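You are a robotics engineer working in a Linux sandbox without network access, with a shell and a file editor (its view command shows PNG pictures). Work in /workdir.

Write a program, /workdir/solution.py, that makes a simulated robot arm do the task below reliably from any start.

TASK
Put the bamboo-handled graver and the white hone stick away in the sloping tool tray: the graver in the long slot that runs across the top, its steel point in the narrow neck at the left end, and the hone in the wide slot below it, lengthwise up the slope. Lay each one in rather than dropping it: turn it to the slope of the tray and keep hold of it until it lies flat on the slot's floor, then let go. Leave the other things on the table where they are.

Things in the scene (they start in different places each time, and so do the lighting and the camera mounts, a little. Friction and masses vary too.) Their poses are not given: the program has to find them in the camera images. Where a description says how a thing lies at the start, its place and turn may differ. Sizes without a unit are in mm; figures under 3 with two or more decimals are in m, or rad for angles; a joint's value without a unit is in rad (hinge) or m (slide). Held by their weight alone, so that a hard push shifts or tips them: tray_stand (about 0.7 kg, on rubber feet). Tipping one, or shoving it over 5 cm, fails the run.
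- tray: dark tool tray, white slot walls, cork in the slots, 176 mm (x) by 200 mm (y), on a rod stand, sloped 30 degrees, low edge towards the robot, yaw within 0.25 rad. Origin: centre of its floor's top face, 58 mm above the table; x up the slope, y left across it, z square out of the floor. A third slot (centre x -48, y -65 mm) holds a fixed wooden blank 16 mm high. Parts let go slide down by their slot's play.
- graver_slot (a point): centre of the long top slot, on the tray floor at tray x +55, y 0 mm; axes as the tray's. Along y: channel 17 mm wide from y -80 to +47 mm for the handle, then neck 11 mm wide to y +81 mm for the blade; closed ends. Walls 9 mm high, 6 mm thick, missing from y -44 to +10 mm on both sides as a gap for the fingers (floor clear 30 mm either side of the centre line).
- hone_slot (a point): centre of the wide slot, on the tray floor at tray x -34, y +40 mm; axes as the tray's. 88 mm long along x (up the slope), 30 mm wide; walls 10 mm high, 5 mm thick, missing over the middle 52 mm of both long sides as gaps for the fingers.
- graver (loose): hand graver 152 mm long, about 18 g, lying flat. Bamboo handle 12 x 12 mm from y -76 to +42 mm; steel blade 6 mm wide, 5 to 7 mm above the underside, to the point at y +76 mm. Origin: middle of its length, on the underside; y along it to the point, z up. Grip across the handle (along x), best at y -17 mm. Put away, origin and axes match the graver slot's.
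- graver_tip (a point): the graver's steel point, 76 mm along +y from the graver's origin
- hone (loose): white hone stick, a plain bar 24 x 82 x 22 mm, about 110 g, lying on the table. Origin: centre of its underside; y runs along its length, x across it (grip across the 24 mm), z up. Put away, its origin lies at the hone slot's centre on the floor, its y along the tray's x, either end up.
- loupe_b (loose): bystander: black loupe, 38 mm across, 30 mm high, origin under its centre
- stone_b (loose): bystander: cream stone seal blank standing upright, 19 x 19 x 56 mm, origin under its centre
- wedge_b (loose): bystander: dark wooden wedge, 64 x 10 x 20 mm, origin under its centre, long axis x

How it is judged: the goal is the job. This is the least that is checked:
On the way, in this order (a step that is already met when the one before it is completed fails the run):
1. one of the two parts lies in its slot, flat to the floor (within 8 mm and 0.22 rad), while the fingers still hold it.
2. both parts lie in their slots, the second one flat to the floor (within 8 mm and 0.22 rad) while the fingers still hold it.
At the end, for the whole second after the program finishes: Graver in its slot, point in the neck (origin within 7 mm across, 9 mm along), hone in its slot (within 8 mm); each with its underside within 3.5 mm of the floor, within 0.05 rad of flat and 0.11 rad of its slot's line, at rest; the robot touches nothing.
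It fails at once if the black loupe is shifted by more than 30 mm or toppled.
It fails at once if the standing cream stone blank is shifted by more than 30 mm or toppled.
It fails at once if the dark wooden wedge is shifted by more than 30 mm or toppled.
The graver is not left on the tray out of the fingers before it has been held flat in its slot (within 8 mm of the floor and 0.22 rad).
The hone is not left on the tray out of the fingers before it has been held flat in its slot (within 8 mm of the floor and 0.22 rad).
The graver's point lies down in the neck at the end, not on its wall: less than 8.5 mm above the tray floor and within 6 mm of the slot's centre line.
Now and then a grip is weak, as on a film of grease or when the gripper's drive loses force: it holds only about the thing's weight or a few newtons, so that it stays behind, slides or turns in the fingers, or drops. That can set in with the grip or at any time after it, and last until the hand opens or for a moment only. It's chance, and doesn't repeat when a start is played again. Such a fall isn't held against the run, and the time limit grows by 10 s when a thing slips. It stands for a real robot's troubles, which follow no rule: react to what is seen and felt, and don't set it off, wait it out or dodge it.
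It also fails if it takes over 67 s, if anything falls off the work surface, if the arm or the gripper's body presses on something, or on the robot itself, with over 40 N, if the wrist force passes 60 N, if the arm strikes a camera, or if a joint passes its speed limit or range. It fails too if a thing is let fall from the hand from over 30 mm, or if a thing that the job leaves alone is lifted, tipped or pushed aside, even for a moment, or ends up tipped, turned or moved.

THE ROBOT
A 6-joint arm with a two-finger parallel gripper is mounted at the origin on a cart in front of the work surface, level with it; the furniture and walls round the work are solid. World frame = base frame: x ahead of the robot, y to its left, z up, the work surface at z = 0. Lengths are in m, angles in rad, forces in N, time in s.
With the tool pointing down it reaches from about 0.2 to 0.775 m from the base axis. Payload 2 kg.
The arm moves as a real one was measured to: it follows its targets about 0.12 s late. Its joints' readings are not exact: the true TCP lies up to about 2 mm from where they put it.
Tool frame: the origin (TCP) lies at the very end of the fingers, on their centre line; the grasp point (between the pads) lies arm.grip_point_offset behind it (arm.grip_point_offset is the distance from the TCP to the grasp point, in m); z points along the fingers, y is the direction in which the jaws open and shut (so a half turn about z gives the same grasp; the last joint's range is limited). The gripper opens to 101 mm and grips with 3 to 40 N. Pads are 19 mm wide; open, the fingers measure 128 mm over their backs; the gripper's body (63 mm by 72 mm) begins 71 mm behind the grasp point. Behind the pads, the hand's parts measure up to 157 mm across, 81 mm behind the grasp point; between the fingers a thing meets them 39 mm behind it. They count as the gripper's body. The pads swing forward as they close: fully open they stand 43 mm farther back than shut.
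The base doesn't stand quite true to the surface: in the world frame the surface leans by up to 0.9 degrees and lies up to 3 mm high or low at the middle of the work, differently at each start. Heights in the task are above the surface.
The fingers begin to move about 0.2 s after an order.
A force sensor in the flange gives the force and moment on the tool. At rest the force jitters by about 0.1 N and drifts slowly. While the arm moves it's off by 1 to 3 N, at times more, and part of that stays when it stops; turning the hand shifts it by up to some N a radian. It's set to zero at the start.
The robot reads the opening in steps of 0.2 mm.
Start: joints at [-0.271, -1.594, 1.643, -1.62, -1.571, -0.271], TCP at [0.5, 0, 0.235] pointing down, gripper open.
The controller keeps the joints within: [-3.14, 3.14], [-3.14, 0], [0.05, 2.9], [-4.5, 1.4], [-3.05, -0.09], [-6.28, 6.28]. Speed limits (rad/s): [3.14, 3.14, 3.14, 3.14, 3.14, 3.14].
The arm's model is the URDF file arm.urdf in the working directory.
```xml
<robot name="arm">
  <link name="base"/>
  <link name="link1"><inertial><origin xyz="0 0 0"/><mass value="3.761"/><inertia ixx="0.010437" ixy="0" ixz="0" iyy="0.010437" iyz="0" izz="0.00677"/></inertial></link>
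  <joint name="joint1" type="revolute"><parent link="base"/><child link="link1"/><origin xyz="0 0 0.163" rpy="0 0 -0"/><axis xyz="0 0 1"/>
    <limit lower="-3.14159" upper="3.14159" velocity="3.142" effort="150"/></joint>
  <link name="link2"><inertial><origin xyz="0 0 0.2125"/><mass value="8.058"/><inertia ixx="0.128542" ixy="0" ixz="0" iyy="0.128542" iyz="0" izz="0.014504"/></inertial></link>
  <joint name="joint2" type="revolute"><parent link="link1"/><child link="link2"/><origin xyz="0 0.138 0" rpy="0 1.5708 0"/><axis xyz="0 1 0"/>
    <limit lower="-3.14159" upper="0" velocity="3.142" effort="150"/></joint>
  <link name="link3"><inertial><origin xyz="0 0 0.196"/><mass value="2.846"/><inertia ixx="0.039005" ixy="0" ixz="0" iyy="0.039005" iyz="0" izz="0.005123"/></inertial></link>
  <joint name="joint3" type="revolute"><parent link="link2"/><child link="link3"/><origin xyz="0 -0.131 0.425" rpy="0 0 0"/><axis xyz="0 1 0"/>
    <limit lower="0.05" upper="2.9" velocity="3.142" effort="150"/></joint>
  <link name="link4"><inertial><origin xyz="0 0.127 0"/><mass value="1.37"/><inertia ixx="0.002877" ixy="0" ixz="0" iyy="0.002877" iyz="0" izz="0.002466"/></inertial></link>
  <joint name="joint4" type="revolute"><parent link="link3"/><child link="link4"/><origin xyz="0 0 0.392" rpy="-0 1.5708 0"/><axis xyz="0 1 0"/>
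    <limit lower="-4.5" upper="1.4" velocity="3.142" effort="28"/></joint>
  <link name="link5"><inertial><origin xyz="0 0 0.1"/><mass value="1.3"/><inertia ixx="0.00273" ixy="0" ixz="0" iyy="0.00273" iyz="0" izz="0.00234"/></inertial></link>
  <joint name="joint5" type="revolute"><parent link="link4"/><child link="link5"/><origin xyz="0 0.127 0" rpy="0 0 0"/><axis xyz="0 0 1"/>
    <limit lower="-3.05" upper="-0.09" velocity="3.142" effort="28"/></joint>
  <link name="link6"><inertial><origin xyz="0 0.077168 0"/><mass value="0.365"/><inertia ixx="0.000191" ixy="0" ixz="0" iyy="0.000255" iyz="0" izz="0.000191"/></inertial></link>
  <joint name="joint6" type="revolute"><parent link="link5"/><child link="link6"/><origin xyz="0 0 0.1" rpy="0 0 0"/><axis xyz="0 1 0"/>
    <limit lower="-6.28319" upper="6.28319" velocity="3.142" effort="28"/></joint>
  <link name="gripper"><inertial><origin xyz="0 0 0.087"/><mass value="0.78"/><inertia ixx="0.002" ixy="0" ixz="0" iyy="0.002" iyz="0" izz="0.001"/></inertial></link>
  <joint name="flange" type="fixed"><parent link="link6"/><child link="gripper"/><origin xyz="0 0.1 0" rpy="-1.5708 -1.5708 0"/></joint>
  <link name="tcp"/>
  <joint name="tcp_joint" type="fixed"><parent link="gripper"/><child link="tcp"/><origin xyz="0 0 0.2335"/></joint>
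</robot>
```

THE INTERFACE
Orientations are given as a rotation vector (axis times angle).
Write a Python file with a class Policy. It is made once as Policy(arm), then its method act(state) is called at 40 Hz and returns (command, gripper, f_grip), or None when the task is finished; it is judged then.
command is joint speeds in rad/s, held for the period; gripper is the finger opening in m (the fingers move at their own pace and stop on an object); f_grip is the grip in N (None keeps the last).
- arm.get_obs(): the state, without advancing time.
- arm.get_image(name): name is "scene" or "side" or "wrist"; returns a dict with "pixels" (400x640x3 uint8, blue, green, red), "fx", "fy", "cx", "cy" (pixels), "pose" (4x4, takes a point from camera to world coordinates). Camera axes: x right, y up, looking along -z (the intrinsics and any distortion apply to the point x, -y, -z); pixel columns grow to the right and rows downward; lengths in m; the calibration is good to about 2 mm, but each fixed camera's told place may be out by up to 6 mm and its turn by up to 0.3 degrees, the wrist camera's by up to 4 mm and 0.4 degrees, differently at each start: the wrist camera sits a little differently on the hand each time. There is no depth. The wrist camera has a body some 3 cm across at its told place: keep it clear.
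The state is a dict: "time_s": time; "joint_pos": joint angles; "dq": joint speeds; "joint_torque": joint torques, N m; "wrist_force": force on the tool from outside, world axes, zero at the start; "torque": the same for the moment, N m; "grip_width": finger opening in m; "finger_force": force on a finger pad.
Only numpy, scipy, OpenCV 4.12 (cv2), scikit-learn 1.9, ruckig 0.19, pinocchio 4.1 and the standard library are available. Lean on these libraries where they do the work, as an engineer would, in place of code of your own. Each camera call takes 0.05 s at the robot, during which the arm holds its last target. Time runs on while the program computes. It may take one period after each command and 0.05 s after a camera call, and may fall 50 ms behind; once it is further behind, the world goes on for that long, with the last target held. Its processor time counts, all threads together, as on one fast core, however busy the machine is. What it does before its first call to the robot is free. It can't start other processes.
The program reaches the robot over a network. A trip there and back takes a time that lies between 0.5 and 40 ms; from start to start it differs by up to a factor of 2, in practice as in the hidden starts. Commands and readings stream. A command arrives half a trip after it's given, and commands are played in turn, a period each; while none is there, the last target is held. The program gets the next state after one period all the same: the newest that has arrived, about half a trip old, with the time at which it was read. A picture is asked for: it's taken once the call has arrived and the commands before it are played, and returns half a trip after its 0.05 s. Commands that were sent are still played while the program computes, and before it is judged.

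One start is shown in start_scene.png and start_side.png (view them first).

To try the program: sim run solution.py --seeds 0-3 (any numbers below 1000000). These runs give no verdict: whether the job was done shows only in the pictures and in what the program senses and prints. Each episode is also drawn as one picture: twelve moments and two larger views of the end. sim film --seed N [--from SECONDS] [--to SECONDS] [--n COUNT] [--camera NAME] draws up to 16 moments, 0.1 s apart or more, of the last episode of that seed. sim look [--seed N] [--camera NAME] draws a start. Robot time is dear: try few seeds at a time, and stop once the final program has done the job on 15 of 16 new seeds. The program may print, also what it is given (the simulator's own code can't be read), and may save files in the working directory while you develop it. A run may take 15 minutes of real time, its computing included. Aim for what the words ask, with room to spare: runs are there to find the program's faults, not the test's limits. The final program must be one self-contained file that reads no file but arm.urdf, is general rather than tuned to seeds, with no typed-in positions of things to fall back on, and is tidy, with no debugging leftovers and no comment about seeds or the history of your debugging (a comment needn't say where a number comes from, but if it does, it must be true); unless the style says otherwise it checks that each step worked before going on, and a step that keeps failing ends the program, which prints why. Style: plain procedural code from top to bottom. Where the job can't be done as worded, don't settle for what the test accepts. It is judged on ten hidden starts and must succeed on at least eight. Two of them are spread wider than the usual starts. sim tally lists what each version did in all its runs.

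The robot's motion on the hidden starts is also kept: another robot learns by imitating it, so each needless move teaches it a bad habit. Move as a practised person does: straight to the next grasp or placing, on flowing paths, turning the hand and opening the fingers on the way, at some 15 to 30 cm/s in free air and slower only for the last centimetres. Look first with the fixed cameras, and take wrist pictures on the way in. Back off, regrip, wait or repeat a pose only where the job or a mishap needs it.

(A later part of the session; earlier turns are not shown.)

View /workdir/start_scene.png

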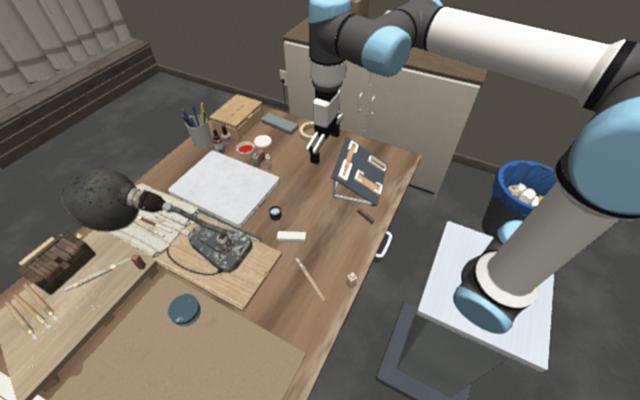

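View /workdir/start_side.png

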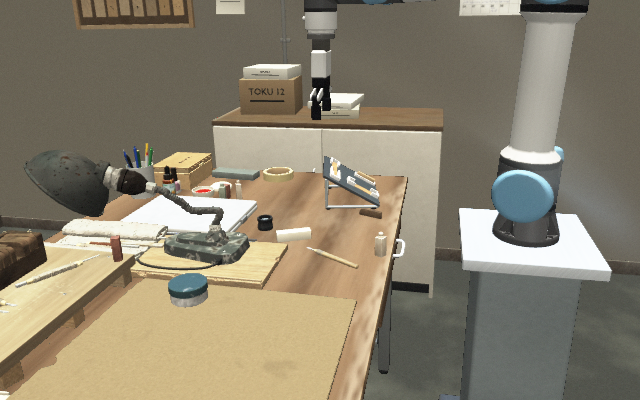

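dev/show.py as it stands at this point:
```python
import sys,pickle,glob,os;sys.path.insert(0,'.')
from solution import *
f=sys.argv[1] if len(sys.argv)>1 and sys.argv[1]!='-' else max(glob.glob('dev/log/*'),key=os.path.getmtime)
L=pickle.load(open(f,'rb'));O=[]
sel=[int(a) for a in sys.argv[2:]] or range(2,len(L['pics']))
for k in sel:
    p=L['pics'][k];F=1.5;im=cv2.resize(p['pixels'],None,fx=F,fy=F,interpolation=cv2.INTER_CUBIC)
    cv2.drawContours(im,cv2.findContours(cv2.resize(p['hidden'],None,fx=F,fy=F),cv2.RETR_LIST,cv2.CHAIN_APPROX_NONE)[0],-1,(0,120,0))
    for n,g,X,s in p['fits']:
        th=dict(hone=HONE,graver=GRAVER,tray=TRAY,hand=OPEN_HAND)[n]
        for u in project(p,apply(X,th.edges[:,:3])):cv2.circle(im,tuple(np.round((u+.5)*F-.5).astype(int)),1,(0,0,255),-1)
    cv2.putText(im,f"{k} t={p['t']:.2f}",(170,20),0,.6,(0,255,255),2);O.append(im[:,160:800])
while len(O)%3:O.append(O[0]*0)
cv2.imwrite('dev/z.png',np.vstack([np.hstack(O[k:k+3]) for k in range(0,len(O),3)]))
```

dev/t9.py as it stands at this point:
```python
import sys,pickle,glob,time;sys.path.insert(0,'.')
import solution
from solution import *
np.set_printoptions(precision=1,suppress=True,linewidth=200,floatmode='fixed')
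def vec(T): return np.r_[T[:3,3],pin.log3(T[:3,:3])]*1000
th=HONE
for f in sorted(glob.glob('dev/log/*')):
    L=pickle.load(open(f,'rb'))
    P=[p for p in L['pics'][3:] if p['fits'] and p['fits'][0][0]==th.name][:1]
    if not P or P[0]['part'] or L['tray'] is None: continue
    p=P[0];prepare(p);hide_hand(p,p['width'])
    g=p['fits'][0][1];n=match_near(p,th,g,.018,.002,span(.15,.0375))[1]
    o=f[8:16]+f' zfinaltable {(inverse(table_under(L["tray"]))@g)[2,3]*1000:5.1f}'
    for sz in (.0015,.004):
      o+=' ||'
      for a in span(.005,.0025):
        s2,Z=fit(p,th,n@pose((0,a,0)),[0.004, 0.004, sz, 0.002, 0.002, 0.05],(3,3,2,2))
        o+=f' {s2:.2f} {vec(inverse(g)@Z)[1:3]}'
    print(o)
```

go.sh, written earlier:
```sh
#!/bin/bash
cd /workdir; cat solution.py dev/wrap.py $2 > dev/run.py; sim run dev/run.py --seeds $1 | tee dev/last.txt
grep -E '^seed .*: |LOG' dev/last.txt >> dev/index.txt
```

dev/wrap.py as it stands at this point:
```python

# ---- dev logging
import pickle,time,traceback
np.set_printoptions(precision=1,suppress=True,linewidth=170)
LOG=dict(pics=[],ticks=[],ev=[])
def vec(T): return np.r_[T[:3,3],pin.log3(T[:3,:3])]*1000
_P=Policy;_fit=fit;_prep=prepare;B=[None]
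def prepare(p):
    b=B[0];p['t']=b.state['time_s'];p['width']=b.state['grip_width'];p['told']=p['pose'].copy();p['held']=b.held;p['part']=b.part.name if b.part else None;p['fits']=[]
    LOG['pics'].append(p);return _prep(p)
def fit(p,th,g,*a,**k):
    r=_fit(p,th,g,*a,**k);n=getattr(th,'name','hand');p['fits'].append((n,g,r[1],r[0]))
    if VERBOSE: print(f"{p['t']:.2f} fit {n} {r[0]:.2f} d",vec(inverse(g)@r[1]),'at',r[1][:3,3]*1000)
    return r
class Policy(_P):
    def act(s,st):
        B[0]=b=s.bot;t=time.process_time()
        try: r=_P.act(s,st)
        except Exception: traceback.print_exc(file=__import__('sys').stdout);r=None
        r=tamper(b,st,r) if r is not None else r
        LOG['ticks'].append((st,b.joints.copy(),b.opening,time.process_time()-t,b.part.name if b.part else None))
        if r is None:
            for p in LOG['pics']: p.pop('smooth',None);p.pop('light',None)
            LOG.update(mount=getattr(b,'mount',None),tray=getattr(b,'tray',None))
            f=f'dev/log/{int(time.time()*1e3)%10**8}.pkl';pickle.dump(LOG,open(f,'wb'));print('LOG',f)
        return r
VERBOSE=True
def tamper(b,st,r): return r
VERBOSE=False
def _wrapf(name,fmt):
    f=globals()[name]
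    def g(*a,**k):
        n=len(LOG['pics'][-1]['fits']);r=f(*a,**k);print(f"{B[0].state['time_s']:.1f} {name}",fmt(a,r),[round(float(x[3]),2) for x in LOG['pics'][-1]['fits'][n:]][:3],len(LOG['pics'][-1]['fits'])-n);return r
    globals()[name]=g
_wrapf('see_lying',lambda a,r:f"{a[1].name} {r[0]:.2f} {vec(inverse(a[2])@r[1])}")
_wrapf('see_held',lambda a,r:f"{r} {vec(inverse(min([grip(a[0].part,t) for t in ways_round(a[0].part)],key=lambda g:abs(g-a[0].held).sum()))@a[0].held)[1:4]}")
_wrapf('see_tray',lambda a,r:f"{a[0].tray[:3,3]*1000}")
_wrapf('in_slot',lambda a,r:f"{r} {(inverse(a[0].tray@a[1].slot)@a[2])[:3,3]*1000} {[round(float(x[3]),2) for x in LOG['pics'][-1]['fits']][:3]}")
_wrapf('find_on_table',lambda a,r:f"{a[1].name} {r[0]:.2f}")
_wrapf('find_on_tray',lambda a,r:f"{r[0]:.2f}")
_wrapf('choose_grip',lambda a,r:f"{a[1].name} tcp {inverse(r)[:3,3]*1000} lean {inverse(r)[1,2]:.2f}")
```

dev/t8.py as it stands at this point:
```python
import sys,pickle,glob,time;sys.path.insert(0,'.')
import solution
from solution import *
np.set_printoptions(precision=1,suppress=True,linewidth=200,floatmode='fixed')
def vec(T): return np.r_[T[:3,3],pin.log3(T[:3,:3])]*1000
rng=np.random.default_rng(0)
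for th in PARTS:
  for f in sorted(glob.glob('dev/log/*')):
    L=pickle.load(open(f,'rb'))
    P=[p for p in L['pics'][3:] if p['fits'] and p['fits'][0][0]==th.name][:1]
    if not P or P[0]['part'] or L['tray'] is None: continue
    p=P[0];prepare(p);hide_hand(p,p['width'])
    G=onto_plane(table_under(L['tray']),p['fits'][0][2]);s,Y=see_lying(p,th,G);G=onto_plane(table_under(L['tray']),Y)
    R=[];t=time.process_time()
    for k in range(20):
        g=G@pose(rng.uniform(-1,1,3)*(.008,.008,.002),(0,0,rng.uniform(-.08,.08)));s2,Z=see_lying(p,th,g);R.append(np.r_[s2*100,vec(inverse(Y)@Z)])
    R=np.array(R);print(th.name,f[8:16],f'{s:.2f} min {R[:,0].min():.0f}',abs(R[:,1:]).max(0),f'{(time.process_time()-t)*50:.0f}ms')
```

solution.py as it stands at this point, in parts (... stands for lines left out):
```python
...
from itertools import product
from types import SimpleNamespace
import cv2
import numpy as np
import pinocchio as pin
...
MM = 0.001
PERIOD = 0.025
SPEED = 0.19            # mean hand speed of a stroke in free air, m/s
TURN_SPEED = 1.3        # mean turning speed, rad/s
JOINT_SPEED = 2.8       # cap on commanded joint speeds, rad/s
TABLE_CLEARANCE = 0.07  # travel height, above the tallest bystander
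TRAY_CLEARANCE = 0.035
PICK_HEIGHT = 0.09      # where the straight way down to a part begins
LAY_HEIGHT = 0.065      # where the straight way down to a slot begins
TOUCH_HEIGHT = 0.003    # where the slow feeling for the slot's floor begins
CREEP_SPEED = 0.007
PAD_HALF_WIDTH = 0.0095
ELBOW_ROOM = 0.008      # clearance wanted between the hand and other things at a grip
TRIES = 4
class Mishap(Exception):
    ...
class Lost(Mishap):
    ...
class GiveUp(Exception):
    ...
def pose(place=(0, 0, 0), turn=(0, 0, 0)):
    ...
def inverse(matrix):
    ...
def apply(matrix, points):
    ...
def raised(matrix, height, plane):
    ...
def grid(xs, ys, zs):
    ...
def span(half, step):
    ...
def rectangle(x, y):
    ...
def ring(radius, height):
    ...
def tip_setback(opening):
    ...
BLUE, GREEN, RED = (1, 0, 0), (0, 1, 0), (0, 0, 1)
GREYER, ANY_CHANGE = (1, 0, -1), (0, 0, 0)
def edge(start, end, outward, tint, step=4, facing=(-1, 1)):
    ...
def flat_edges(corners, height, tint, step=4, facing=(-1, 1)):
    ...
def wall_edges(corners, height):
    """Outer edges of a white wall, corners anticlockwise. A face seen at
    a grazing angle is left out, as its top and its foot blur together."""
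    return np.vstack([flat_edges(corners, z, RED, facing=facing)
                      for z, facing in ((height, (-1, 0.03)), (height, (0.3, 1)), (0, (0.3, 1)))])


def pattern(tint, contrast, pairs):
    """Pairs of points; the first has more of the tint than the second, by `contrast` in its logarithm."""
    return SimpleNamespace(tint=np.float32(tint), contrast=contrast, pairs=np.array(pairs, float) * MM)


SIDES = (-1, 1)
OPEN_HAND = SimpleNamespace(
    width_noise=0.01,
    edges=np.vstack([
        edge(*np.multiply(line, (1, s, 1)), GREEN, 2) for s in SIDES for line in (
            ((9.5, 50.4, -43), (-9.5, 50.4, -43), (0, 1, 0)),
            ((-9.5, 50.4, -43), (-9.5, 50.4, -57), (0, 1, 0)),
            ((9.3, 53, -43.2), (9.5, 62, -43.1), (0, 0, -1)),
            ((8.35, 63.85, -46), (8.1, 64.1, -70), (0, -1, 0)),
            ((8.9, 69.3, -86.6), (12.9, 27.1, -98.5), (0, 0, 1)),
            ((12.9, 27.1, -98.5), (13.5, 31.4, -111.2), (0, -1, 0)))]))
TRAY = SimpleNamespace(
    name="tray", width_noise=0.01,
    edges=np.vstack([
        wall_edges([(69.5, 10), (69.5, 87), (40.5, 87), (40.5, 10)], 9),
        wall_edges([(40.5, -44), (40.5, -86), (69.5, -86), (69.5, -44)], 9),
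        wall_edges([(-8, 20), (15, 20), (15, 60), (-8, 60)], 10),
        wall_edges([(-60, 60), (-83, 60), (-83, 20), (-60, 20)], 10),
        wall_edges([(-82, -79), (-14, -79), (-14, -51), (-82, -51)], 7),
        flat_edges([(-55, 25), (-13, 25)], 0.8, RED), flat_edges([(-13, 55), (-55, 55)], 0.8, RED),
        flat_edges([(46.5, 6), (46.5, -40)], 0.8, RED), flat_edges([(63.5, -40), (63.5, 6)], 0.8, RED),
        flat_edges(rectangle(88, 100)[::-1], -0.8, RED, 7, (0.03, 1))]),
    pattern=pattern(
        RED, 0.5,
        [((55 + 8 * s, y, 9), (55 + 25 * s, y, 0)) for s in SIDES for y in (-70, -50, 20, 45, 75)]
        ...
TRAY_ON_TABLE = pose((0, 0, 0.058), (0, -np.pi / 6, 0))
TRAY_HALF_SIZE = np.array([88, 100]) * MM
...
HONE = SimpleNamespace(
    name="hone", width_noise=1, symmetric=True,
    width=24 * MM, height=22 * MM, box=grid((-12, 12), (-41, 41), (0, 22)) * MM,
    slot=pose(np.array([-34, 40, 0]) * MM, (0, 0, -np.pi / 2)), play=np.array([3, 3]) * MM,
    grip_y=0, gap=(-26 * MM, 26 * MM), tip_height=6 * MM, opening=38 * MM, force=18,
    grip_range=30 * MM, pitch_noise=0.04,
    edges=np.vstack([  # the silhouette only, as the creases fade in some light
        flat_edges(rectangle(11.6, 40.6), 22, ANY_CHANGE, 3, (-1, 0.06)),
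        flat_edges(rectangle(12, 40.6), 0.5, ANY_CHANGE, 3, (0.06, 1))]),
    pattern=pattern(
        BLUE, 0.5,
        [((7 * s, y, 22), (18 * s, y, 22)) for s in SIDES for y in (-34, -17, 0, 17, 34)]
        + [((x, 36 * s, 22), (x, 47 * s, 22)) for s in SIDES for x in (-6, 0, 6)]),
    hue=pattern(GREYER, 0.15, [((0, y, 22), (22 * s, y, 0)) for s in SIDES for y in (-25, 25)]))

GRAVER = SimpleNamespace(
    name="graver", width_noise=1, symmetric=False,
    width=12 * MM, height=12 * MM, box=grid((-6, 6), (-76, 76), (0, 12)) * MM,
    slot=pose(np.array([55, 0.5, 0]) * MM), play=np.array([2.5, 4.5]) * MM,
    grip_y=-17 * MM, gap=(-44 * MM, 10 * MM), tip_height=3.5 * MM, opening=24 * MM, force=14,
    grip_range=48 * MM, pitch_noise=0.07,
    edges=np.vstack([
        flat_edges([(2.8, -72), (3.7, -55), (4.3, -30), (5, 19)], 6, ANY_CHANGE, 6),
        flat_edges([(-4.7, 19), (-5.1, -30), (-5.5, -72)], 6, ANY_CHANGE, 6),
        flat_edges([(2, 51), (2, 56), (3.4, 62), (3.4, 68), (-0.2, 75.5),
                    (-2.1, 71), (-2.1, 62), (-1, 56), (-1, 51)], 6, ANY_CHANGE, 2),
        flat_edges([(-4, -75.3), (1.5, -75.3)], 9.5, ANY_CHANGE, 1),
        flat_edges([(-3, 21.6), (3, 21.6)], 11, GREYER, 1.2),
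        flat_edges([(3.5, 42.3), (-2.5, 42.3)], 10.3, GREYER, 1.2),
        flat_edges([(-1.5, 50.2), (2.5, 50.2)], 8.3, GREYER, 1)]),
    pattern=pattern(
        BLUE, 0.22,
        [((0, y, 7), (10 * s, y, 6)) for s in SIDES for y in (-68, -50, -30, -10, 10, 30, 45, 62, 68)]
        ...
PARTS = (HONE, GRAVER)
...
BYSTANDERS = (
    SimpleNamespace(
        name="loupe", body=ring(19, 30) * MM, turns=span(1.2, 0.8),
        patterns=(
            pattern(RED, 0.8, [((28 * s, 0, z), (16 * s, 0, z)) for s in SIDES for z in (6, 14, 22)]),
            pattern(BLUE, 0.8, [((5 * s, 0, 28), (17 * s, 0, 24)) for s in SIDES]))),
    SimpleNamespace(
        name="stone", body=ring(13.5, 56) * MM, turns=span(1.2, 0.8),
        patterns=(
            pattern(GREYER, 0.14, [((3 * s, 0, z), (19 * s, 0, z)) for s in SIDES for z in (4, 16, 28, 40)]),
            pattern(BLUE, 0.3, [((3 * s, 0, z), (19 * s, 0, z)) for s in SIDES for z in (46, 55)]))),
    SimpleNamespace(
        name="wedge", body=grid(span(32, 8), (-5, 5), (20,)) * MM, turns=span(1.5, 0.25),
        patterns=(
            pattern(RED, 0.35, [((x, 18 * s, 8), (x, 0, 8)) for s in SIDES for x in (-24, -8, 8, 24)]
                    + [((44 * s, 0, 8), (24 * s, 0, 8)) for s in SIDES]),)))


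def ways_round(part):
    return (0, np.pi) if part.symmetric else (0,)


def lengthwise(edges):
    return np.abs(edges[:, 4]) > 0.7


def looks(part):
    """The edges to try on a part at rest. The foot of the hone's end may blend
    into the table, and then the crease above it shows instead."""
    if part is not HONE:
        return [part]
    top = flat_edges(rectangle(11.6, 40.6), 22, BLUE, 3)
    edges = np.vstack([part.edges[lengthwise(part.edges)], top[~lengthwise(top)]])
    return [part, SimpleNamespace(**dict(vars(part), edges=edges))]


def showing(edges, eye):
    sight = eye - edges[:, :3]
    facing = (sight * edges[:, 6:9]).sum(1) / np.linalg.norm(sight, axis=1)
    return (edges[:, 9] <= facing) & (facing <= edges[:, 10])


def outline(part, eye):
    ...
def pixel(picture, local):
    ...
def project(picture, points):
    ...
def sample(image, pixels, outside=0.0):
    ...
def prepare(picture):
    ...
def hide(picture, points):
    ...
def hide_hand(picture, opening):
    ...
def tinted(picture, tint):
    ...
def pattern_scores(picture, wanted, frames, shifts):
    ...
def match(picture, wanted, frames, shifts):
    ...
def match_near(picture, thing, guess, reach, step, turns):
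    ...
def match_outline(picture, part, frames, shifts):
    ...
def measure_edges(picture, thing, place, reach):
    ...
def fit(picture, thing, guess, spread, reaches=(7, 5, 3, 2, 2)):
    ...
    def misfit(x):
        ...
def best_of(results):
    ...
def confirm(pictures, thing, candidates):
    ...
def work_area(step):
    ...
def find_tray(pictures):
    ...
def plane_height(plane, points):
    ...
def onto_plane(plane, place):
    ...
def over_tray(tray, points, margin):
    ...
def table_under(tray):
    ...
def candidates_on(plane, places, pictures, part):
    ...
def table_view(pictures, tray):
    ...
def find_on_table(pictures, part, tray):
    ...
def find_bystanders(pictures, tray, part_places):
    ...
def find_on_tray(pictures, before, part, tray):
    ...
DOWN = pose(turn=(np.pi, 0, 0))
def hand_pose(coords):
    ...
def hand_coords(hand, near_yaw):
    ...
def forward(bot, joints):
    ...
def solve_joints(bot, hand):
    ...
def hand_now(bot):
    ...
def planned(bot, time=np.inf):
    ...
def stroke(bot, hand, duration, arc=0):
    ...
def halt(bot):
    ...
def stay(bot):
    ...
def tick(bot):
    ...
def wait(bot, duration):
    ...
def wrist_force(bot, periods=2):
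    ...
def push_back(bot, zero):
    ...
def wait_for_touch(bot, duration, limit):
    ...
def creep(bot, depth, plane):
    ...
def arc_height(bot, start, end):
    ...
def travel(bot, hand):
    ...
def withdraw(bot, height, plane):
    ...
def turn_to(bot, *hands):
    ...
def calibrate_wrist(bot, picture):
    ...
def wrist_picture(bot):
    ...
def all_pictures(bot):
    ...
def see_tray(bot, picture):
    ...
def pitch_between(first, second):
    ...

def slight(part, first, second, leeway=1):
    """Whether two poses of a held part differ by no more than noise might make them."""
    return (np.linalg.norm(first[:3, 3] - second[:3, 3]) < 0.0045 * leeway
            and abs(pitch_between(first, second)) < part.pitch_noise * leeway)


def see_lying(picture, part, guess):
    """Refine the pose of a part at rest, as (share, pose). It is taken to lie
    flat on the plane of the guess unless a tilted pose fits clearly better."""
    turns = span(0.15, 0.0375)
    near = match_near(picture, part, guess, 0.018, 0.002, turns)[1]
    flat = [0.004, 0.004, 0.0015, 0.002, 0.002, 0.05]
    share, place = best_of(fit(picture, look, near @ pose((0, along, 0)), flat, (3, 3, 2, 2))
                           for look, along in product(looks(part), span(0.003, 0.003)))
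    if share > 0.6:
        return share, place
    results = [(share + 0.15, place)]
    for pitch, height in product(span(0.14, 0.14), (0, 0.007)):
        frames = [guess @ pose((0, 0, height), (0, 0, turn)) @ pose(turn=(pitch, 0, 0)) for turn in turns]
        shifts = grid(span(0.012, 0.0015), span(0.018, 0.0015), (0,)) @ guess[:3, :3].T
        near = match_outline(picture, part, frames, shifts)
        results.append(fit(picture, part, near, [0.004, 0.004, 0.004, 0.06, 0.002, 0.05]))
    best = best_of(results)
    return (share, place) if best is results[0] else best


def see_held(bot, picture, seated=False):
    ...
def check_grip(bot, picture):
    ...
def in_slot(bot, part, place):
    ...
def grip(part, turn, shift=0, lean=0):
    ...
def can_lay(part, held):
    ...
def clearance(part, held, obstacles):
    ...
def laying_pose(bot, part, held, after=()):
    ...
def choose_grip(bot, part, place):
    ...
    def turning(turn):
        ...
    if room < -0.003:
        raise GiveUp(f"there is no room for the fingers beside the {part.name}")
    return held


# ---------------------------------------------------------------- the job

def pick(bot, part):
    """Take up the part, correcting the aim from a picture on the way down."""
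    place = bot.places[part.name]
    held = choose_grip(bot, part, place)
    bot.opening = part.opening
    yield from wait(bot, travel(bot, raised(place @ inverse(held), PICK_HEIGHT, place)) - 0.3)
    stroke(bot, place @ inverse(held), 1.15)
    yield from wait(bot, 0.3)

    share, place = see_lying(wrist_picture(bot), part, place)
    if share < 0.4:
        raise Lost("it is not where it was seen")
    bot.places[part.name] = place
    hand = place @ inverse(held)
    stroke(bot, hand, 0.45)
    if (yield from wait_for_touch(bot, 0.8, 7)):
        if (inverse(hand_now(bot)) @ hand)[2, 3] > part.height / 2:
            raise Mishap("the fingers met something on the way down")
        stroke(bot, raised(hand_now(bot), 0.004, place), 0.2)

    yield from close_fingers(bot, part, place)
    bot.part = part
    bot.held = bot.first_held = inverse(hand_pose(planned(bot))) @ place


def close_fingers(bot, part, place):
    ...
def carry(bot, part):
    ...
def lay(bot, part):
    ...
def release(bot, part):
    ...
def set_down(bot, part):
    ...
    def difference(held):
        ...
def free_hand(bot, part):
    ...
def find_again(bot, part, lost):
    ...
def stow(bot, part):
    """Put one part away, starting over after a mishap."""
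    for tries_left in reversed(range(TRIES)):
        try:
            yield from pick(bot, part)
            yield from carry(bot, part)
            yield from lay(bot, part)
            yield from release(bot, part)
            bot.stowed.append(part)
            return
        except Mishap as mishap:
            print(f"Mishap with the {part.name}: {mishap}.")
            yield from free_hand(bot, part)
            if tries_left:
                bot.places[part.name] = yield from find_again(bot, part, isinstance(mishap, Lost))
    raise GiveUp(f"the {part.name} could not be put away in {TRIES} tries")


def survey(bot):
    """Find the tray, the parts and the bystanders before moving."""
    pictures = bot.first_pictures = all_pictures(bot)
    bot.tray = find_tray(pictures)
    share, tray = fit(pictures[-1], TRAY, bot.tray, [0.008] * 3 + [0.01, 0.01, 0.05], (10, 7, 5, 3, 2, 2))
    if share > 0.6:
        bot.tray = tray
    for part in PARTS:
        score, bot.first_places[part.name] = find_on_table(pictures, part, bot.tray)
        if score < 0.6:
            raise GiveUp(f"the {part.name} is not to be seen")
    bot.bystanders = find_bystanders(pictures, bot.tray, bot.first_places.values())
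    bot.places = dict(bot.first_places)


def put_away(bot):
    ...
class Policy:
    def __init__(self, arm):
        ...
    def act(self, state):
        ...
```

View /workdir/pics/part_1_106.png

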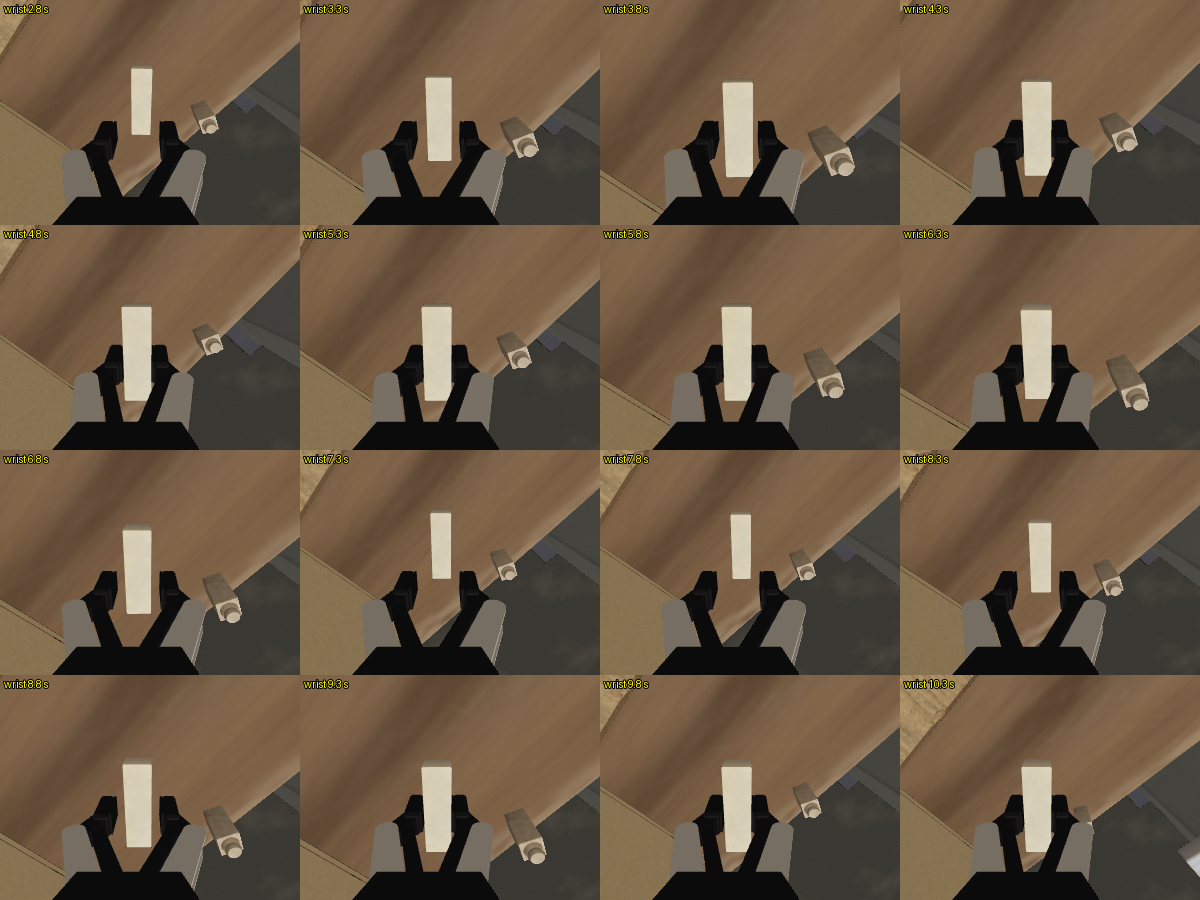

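```bash
cd /workdir && dev/go.sh 106 | cut -c1-170 | head -16; python dev/show.py - 2 3 4; python - <<'X'
import sys,pickle,glob,os;sys.path.insert(0,'.')
from solution import *
np.set_printoptions(precision=1,suppress=True)
L=pickle.load(open(max(glob.glob('dev/log/*'),key=os.path.getmtime),'rb'));p=L['pics'][3];g=p['fits'][1][1]
for n,a,b,s in p['fits']:
    T=inverse(g)@b;print(round(s,2),T[:3,3]*1000,pin.log3(T[:3,:3])*1000)
print((inverse(table_under(L['tray']))@g)[:3,3]*1000,(inverse(g)@p['pose'])[:3,3]*1000)
X
```

View /workdir/dev/z.png

```text
seed 106: ran (17.37 s, 0.69 s of it while the program computed)
  peaks (forces smoothed over 0.04 s; joint_speed as a share of its limit): {'wrist_N': 8.27, 'joint_speed': 0.78}
  printed:
    0.0 find_on_table hone 1.00 [] 0
    0.0 find_on_table graver 0.99 [] 0
    0.0 choose_grip hone tcp [-0.  0.  4.] lean 0.00 [] 0
    2.5 see_lying hone 0.73 [ -0.8  -0.1   0.7   0.   -0.  -24.9] [0.0, 0.73, 0.5] 6
    4.2 see_held True [-2.2  3.6  0.2] [1.0, 0.98] 2
    6.6 see_held True [-2.4  4.1  0.3] [1.0, 1.0] 2
    6.6 see_tray [ 584.6 -202.6   56.2] [0.95] 1
    7.7 see_held True [-2.4  4.1  0.3] [0.98] 1
    7.7 in_slot True [ 0.  -0.   1.2] [0.98] [] 0
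    8.6 in_slot True [-0.1 -2.8  1.2] [0.5, 0.85] [] 0
    8.6 choose_grip graver tcp [  0.  -17.    2.8] lean -0.00 [] 0
    9.8 see_lying graver 0.92 [-0.2 -2.5  1.3 -0.3  0.   1.3] [0.92, 0.92, 0.92] 3
    11.4 see_held True [-0.2 -0.7 -0. ] [0.91, 0.91] 2
0.0 [ 0.2 -3.   0. ] [-0.   0.  -4.1]
0.73 [0.2 0.9 0.7] [ 0.  -0.  -4.3]
0.5 [0.2 4.3 0.1] [-0.   0.  -3.9]
0.5 [ 0.2 -4.8 -0. ] [ 0.   0.  -4.3]
0.52 [ 0.2 -0.6  0.1] [ 0.   0.  -4.7]
0.52 [ 0.2 -0.6 -0. ] [ 0.   0.  -4.7]
[-213.5  455.8   -3.7] [ -7.1 -95.5 260. ]
```

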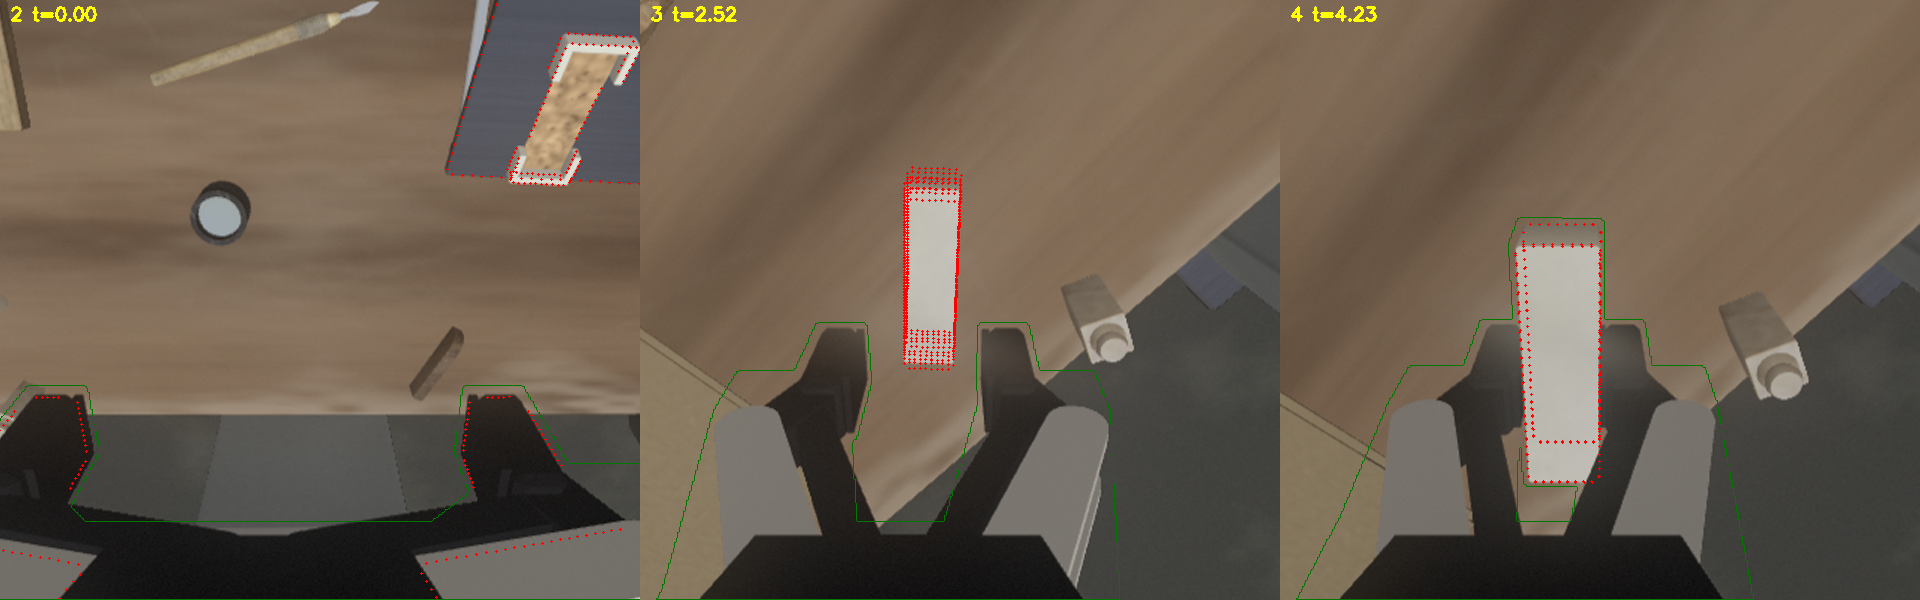

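```bash
cd /workdir && cat > dev/t9.py <<'X'
import sys,pickle,glob,time;sys.path.insert(0,'.')
from solution import *
np.set_printoptions(precision=1,suppress=True,linewidth=200,floatmode='fixed',sign=' ')
def vec(T): return np.r_[T[:3,3],pin.log3(T[:3,:3])]*1000
th=HONE
for f in sorted(glob.glob('dev/log/*')):
    L=pickle.load(open(f,'rb'))
    P=[p for p in L['pics'][3:] if p['fits'] and p['fits'][0][0]==th.name][:1]
    if not P or P[0]['part'] or L['tray'] is None: continue
    p=P[0];prepare(p);hide_hand(p,p['width'])
    G=onto_plane(table_under(L['tray']),p['fits'][0][1])
    o=f[8:16]
    for dz in (-.007,0,.007):
      n=match_near(p,th,G@pose((0,0,dz)),.018,.002,span(.15,.0375))[1]
      o+=' ||'
      for look in looks(th)[::-1]:
        s2,Z=fit(p,look,n,[0.004, 0.004, .004, 0.002, 0.002, 0.05])
        o+=f' {s2:.2f} {vec(inverse(G)@Z)[1:3]}'
    print(o)
X
python dev/t9.py
```

```text
15370535 || 0.98 [ 0.1 -0.1] 0.98 [  6.9 -12.0] || 0.99 [-0.1  0.5] 0.82 [ 6.1 -9.7] || 0.98 [-0.3  1.1] 0.98 [-0.4  1.3]
15370611 || 0.98 [-1.0  0.0] 0.98 [  5.9 -12.0] || 0.99 [-1.2  0.7] 0.99 [-1.3  0.9] || 0.99 [-1.4  1.3] 0.98 [-1.5  1.4]
15371782 || 0.98 [-0.3 -0.0] 0.97 [  7.7 -13.3] || 0.99 [-0.5  0.6] 0.58 [ 6.3 -9.3] || 0.99 [-0.7  1.2] 0.99 [-0.5  0.9]
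15373938 || 0.98 [ 0.4  0.5] 0.98 [ 1.3 -0.9] || 1.00 [ 0.3  1.1] 0.99 [ 1.0 -0.3] || 0.92 [-6.3 12.5] 0.97 [ 0.7  0.6]
15381235 || 0.99 [ 0.1 -0.2] 0.98 [  7.0 -12.5] || 0.99 [-0.0  0.4] 0.79 [ 6.1 -9.8] || 0.99 [-0.3  1.1] 0.06 [ 0.5  7.0]
15381608 || 0.97 [-1.1  1.4] 0.98 [  7.1 -11.9] || 0.99 [-1.3  2.0] 0.85 [  6.4 -10.0] || 0.99 [-1.5  2.5] 0.98 [-1.4  2.3]
15381703 || 0.97 [-0.4  1.6] 0.99 [  6.5 -10.3] || 1.00 [-0.6  2.4] 0.94 [ 6.0 -9.0] || 0.99 [-0.8  2.9] 0.99 [-0.9  3.0]
15384560 || 0.98 [ 0.4  0.9] 0.99 [  8.3 -12.1] || 0.99 [ 0.1  1.5] 1.00 [-0.0  1.7] || 0.99 [-0.1  2.1] 1.00 [-0.2  2.4]
15526713 || 0.98 [-1.0  1.6] 0.99 [  7.3 -11.9] || 0.99 [-1.2  2.1] 0.88 [ 6.4 -9.9] || 0.99 [-1.3  2.5] 0.97 [-1.3  2.4]
15909749 || 0.98 [ 1.1  0.1] 0.98 [ 2.1 -1.7] || 1.00 [ 0.9  0.6] 0.99 [ 1.8 -1.0] || 0.94 [-5.6 12.0] 0.96 [ 1.5 -0.1]
15909974 || 0.98 [ 0.5 -0.5] 0.97 [  8.1 -13.5] || 0.99 [ 0.3  0.2] 0.98 [ 0.7 -0.6] || 0.98 [ 0.0  0.8] 0.96 [ 0.4  0.1]
15920718 || 0.98 [ 0.5 -0.6] 0.97 [  8.1 -13.3] || 1.00 [ 0.2  0.1] 0.93 [ 0.2  0.2] || 0.98 [-0.0  0.8] 0.91 [-0.1  0.9]
15921784 || 0.98 [ 1.4  0.7] 0.99 [ 2.1 -0.3] || 1.00 [ 1.2  1.5] 1.00 [ 1.8  0.4] || 0.94 [-6.6 14.1] 0.98 [ 1.5  1.1]
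15921948 || 0.99 [-0.0 -0.5] 0.96 [  8.0 -13.8] || 0.99 [-0.2 -0.1] 0.92 [ 0.4 -1.0] || 0.98 [-0.4  0.6] 0.94 [ 0.1 -0.2]
15924356 || 0.98 [ 0.4  0.0] 0.97 [  8.9 -13.7] || 1.00 [ 0.2  0.7] 1.00 [ 0.2  0.6] || 0.99 [-0.1  1.5] 0.99 [-0.0  1.3]
15933121 || 0.99 [-0.0  0.0] 0.98 [  7.9 -12.9] || 1.00 [-0.3  0.9] 0.99 [-0.4  0.9] || 0.99 [-0.5  1.5] 0.99 [-0.6  1.6]
15934694 || 0.98 [-0.2  1.9] 0.99 [  7.0 -10.4] || 1.00 [-0.4  2.5] 0.93 [ 6.6 -9.2] || 1.00 [-0.5  2.9] 0.66 [-0.3  2.5]
15938534 || 0.99 [-0.7  0.2] 0.99 [  6.4 -11.8] || 1.00 [-0.7  0.4] 0.93 [ 0.9 -2.1] || 0.99 [-0.9  1.0] 0.90 [ 0.6 -1.4]
15942536 || 0.98 [-0.3  0.4] 0.98 [  6.9 -12.0] || 1.00 [-0.5  0.9] 0.84 [  6.2 -10.0] || 0.99 [-0.7  1.6] 0.50 [-3.3  6.2]
16187362 || 0.98 [-0.7  0.2] 0.98 [  6.2 -12.0] || 0.99 [-0.9  0.7] 0.86 [  5.6 -10.2] || 0.99 [-1.1  1.4] 0.99 [-1.2  1.5]
16212503 || 0.97 [ 0.1  0.5] 0.98 [  8.1 -12.7] || 0.99 [-0.2  1.4] 0.99 [-0.3  1.2] || 0.98 [-0.2  1.4] 0.99 [-0.4  1.7]
16431911 || 0.99 [ 4.3 -0.0] 0.99 [ 5.0 -1.1] || 1.00 [ 4.1  0.6] 1.00 [ 4.7 -0.4] || 0.95 [-3.7 13.3] 0.98 [ 4.5  0.3]
16462705 || 0.99 [ 4.0  0.1] 0.98 [ 4.6 -1.1] || 1.00 [ 3.7  0.8] 0.99 [ 4.4 -0.5] || 0.99 [ 3.4  1.5] 0.98 [ 4.1  0.5]
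16654945 || 0.97 [ 1.6  0.8] 0.98 [  9.0 -11.5] || 0.99 [ 1.3  1.6] 0.89 [  8.4 -10.0] || 0.99 [ 1.1  2.1] 0.87 [ 1.5  1.5]
```

```bash
cd /workdir && python - <<'X'
s=open('solution.py').read()
a=s.index("def looks(part):");b=s.index("def showing(edges, eye):")
s=s[:a]+s[b:]
old="GRAVER = SimpleNamespace(\n"
new='''# Lying on the table, the hone shows the creases at its ends better than the foot of its near end.
HONE_TOP = SimpleNamespace(
    width_noise=1,
    edges=np.vstack([HONE.edges[lengthwise(HONE.edges)],
                     flat_edges([(11.6, 40.6), (-11.6, 40.6)], 22, BLUE, 3),
                     flat_edges([(-11.6, -40.6), (11.6, -40.6)], 22, BLUE, 3)]))

GRAVER = SimpleNamespace(
'''
s=s.replace(old,new)
lw='''def lengthwise(edges):
    return np.abs(edges[:, 4]) > 0.7


'''
s=s.replace(lw,'').replace("def pattern(tint, contrast, pairs):",lw+"def pattern(tint, contrast, pairs):")
a=s.index("def see_lying(");b=s.index("    if share > 0.6:\n        return share, place\n    results")
s=s[:a]+'''def see_flat(picture, part, guess):
    """Refine the pose of a part lying on the plane of the guess, as (share, pose). The hone is
    picked before the tray has been seen from near, so its height is taken from its size."""
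    def attempt(look, height, doubt):
        near = match_near(picture, part, raised(guess, height, guess), 0.018, 0.002, span(0.15, 0.0375))[1]
        return fit(picture, look, near, [0.004, 0.004, doubt, 0.002, 0.002, 0.05])

    if part is HONE:
        share, place = best_of(attempt(HONE_TOP, height, 0.004) for height in (0, -0.005))
        if share > 0.85 and abs((inverse(guess) @ place)[2, 3]) < 0.009:
            return share, place
    return attempt(part, 0, 0.0015)


def see_lying(picture, part, guess):
    """Refine the pose of a part that may have fallen, as (share, pose).
    It is taken to lie flat unless a tilted pose fits clearly better."""
    share, place = see_flat(picture, part, guess)
'''+s[b:]
old='''        frames = [guess @ pose((0, 0, height), (0, 0, turn)) @ pose(turn=(pitch, 0, 0)) for turn in turns]
'''
new='''        frames = [guess @ pose((0, 0, height), (0, 0, turn)) @ pose(turn=(pitch, 0, 0))
                  for turn in span(0.15, 0.0375)]
'''
assert old in s;s=s.replace(old,new)
s=s.replace("def pick(bot, part):","def pick(bot, part, untouched):")
old="    share, place = see_lying(wrist_picture(bot), part, place)\n"
new="    see = see_flat if untouched else see_lying\n    share, place = see(wrist_picture(bot), part, place)\n"
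assert old in s;s=s.replace(old,new)
old=s[s.index("    for tries_left in"):s.index("    raise GiveUp(f\"the {part.name} could not be put away")]
new=old.replace("for tries_left in reversed(range(TRIES)):","for attempt in range(TRIES):").replace("pick(bot, part)","pick(bot, part, untouched=attempt == 0)").replace("if tries_left:","if attempt + 1 < TRIES:")
s=s.replace(old,new)
open('solution.py','w').write(s)
X
sed -i "s/_wrapf('see_lying'/_wrapf('see_flat',lambda a,r:f\"{a[1].name} {r[0]:.2f} {vec(inverse(a[2])@r[1])}\")\n_wrapf('see_lying'/; s/^VERBOSE=True/HONE_TOP.name='hone'/" dev/wrap.py
sed -i 's/see_lying/see_flat/g; s/(.008,.008,.002)/(.008,.008,.006 if th is HONE else .002)/; s/range(20)/range(30)/; s/\*50:/*33:/' dev/t8.py; python dev/t8.py
```

```text
hone 15370535 0.99 min 99 [0.0 0.2 0.5 0.1 0.0 0.3] 16ms
hone 15370611 0.99 min 99 [0.0 0.2 0.5 0.1 0.0 0.2] 15ms
hone 15371782 1.00 min 99 [0.0 0.2 0.5 0.2 0.0 0.2] 14ms
hone 15373938 1.00 min 99 [0.0 0.1 0.4 0.1 0.0 0.2] 15ms
hone 15381235 0.99 min 99 [0.0 0.1 0.4 0.1 0.0 0.5] 15ms
hone 15381608 0.99 min 98 [0.0 0.1 0.4 0.1 0.0 0.3] 15ms
hone 15381703 0.99 min 98 [0.0 0.1 0.4 0.1 0.0 0.2] 15ms
hone 15384560 0.99 min 97 [0.1 0.4 0.7 0.2 0.0 0.5] 15ms
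hone 15526713 0.99 min 98 [0.0 0.2 0.4 0.2 0.0 0.2] 15ms
hone 15909749 1.00 min 99 [0.0 0.2 0.6 0.1 0.0 0.1] 15ms
hone 15909974 1.00 min 99 [0.0 0.2 0.5 0.1 0.0 0.2] 16ms
hone 15920718 1.00 min 99 [0.0 0.2 0.5 0.1 0.0 0.2] 15ms
hone 15921784 1.00 min 93 [ 0.6  7.7 12.5  0.3  0.0  1.0] 15ms
hone 15921948 0.99 min 99 [0.0 0.1 0.3 0.2 0.0 0.4] 15ms
hone 15924356 1.00 min 99 [0.0 0.2 0.6 0.2 0.0 0.2] 14ms
hone 15933121 1.00 min 99 [0.0 0.3 0.7 0.2 0.0 0.2] 15ms
hone 15934694 1.00 min 98 [0.0 0.2 0.4 0.2 0.0 0.3] 15ms
hone 15938534 1.00 min 98 [0.0 0.4 0.8 0.2 0.0 0.5] 15ms
hone 15942536 0.99 min 98 [0.0 0.2 0.5 0.1 0.0 0.4] 15ms
hone 16187362 0.99 min 98 [0.0 0.1 0.4 0.2 0.0 0.1] 14ms
hone 16212503 1.00 min 97 [0.1 0.3 0.8 0.2 0.0 0.2] 15ms
hone 16431911 1.00 min 93 [ 0.6  7.7 12.4  0.3  0.0  0.7] 14ms
hone 16462705 1.00 min 99 [0.0 0.2 0.5 0.2 0.0 0.3] 15ms
hone 16654945 0.99 min 98 [0.0 0.2 0.5 0.2 0.0 0.3] 15ms
graver 15370535 0.90 min 90 [0.1 0.2 0.8 0.2 0.0 0.4] 7ms
graver 15370611 0.88 min 79 [0.0 0.4 2.0 0.2 0.0 0.9] 7ms
graver 15371782 0.88 min 88 [0.0 0.2 0.7 0.2 0.0 0.1] 7ms
graver 15373938 0.20 min 0 [  7.3  10.6   2.0   0.0   0.0 121.8] 7ms
graver 15381235 0.95 min 79 [0.1 0.4 2.6 0.3 0.0 0.4] 7ms
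graver 15381608 0.89 min 89 [0.0 0.2 0.7 0.2 0.0 0.3] 7ms
graver 15381703 0.94 min 87 [0.0 0.3 1.5 0.2 0.0 0.6] 6ms
graver 15384560 0.95 min 89 [0.1 0.3 1.6 0.2 0.0 0.7] 7ms
graver 15526713 0.90 min 90 [0.1 0.3 1.0 0.2 0.0 0.7] 7ms
graver 15909749 0.87 min 86 [0.1 0.2 1.1 0.2 0.0 1.1] 7ms
graver 15909974 0.84 min 83 [0.1 0.3 0.7 0.2 0.0 2.6] 6ms
graver 15920718 0.94 min 93 [0.0 0.2 1.0 0.3 0.0 0.4] 7ms
graver 15921948 0.96 min 95 [0.0 0.2 0.8 0.2 0.0 0.3] 7ms
graver 15924356 0.94 min 92 [0.0 0.2 1.2 0.3 0.0 0.3] 7ms
graver 15933121 0.90 min 81 [0.2 0.2 1.1 0.3 0.0 1.7] 6ms
graver 15934694 0.91 min 90 [0.0 0.2 0.7 0.3 0.0 0.2] 7ms
graver 15938534 0.97 min 96 [0.0 0.2 0.7 0.2 0.0 0.3] 7ms
graver 15942536 0.90 min 82 [0.1 0.8 1.9 0.3 0.0 0.5] 7ms
graver 16187362 0.87 min 75 [0.1 0.3 2.5 0.2 0.0 0.3] 7ms
graver 16212503 0.95 min 94 [0.0 0.2 0.9 0.2 0.0 0.4] 7ms
graver 16431911 0.86 min 86 [0.0 0.2 0.9 0.2 0.0 0.4] 7ms
graver 16462705 0.86 min 86 [0.0 0.2 1.3 0.2 0.0 0.6] 7ms
graver 16654945 0.92 min 78 [0.1 0.4 2.4 0.3 0.0 0.3] 7ms
```

```bash
cd /workdir && sed -i 's/for height in (0, -0.005))/for height in (0, -0.005, -0.01))/' solution.py && python dev/t8.py | grep hone; awk 'length>112' solution.py
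```

```text
hone 15370535 0.99 min 99 [0.0 0.2 0.5 0.1 0.0 0.3] 21ms
hone 15370611 0.99 min 99 [0.0 0.2 0.5 0.1 0.0 0.2] 21ms
hone 15371782 1.00 min 99 [0.0 0.2 0.5 0.2 0.0 0.2] 21ms
hone 15373938 1.00 min 99 [0.0 0.1 0.4 0.1 0.0 0.2] 21ms
hone 15381235 0.99 min 99 [0.0 0.1 0.4 0.1 0.0 0.5] 22ms
hone 15381608 0.99 min 98 [0.0 0.1 0.4 0.1 0.0 0.3] 23ms
hone 15381703 0.99 min 98 [0.0 0.1 0.4 0.1 0.0 0.2] 22ms
hone 15384560 0.99 min 97 [0.1 0.4 0.7 0.2 0.0 0.5] 22ms
hone 15526713 0.99 min 98 [0.0 0.2 0.4 0.2 0.0 0.2] 22ms
hone 15909749 1.00 min 99 [0.0 0.2 0.6 0.1 0.0 0.1] 22ms
hone 15909974 1.00 min 99 [0.0 0.2 0.5 0.1 0.0 0.2] 22ms
hone 15920718 1.00 min 99 [0.0 0.2 0.5 0.1 0.0 0.2] 22ms
hone 15921784 1.00 min 99 [0.0 0.1 0.5 0.2 0.0 1.0] 21ms
hone 15921948 0.99 min 99 [0.0 0.1 0.3 0.2 0.0 0.4] 22ms
hone 15924356 1.00 min 99 [0.0 0.2 0.6 0.2 0.0 0.2] 21ms
hone 15933121 1.00 min 99 [0.0 0.3 0.7 0.2 0.0 0.2] 22ms
hone 15934694 1.00 min 98 [0.0 0.2 0.4 0.2 0.0 0.3] 22ms
hone 15938534 1.00 min 98 [0.0 0.4 0.8 0.2 0.0 0.5] 22ms
hone 15942536 0.99 min 98 [0.0 0.2 0.5 0.1 0.0 0.4] 22ms
hone 16187362 0.99 min 98 [0.0 0.1 0.4 0.2 0.0 0.1] 21ms
hone 16212503 1.00 min 97 [0.1 0.3 0.8 0.2 0.0 0.2] 22ms
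hone 16431911 1.00 min 99 [0.0 0.1 0.5 0.2 0.0 0.7] 20ms
hone 16462705 1.00 min 99 [0.0 0.2 0.5 0.2 0.0 0.3] 21ms
hone 16654945 0.99 min 98 [0.0 0.2 0.5 0.2 0.0 0.3] 22ms
```

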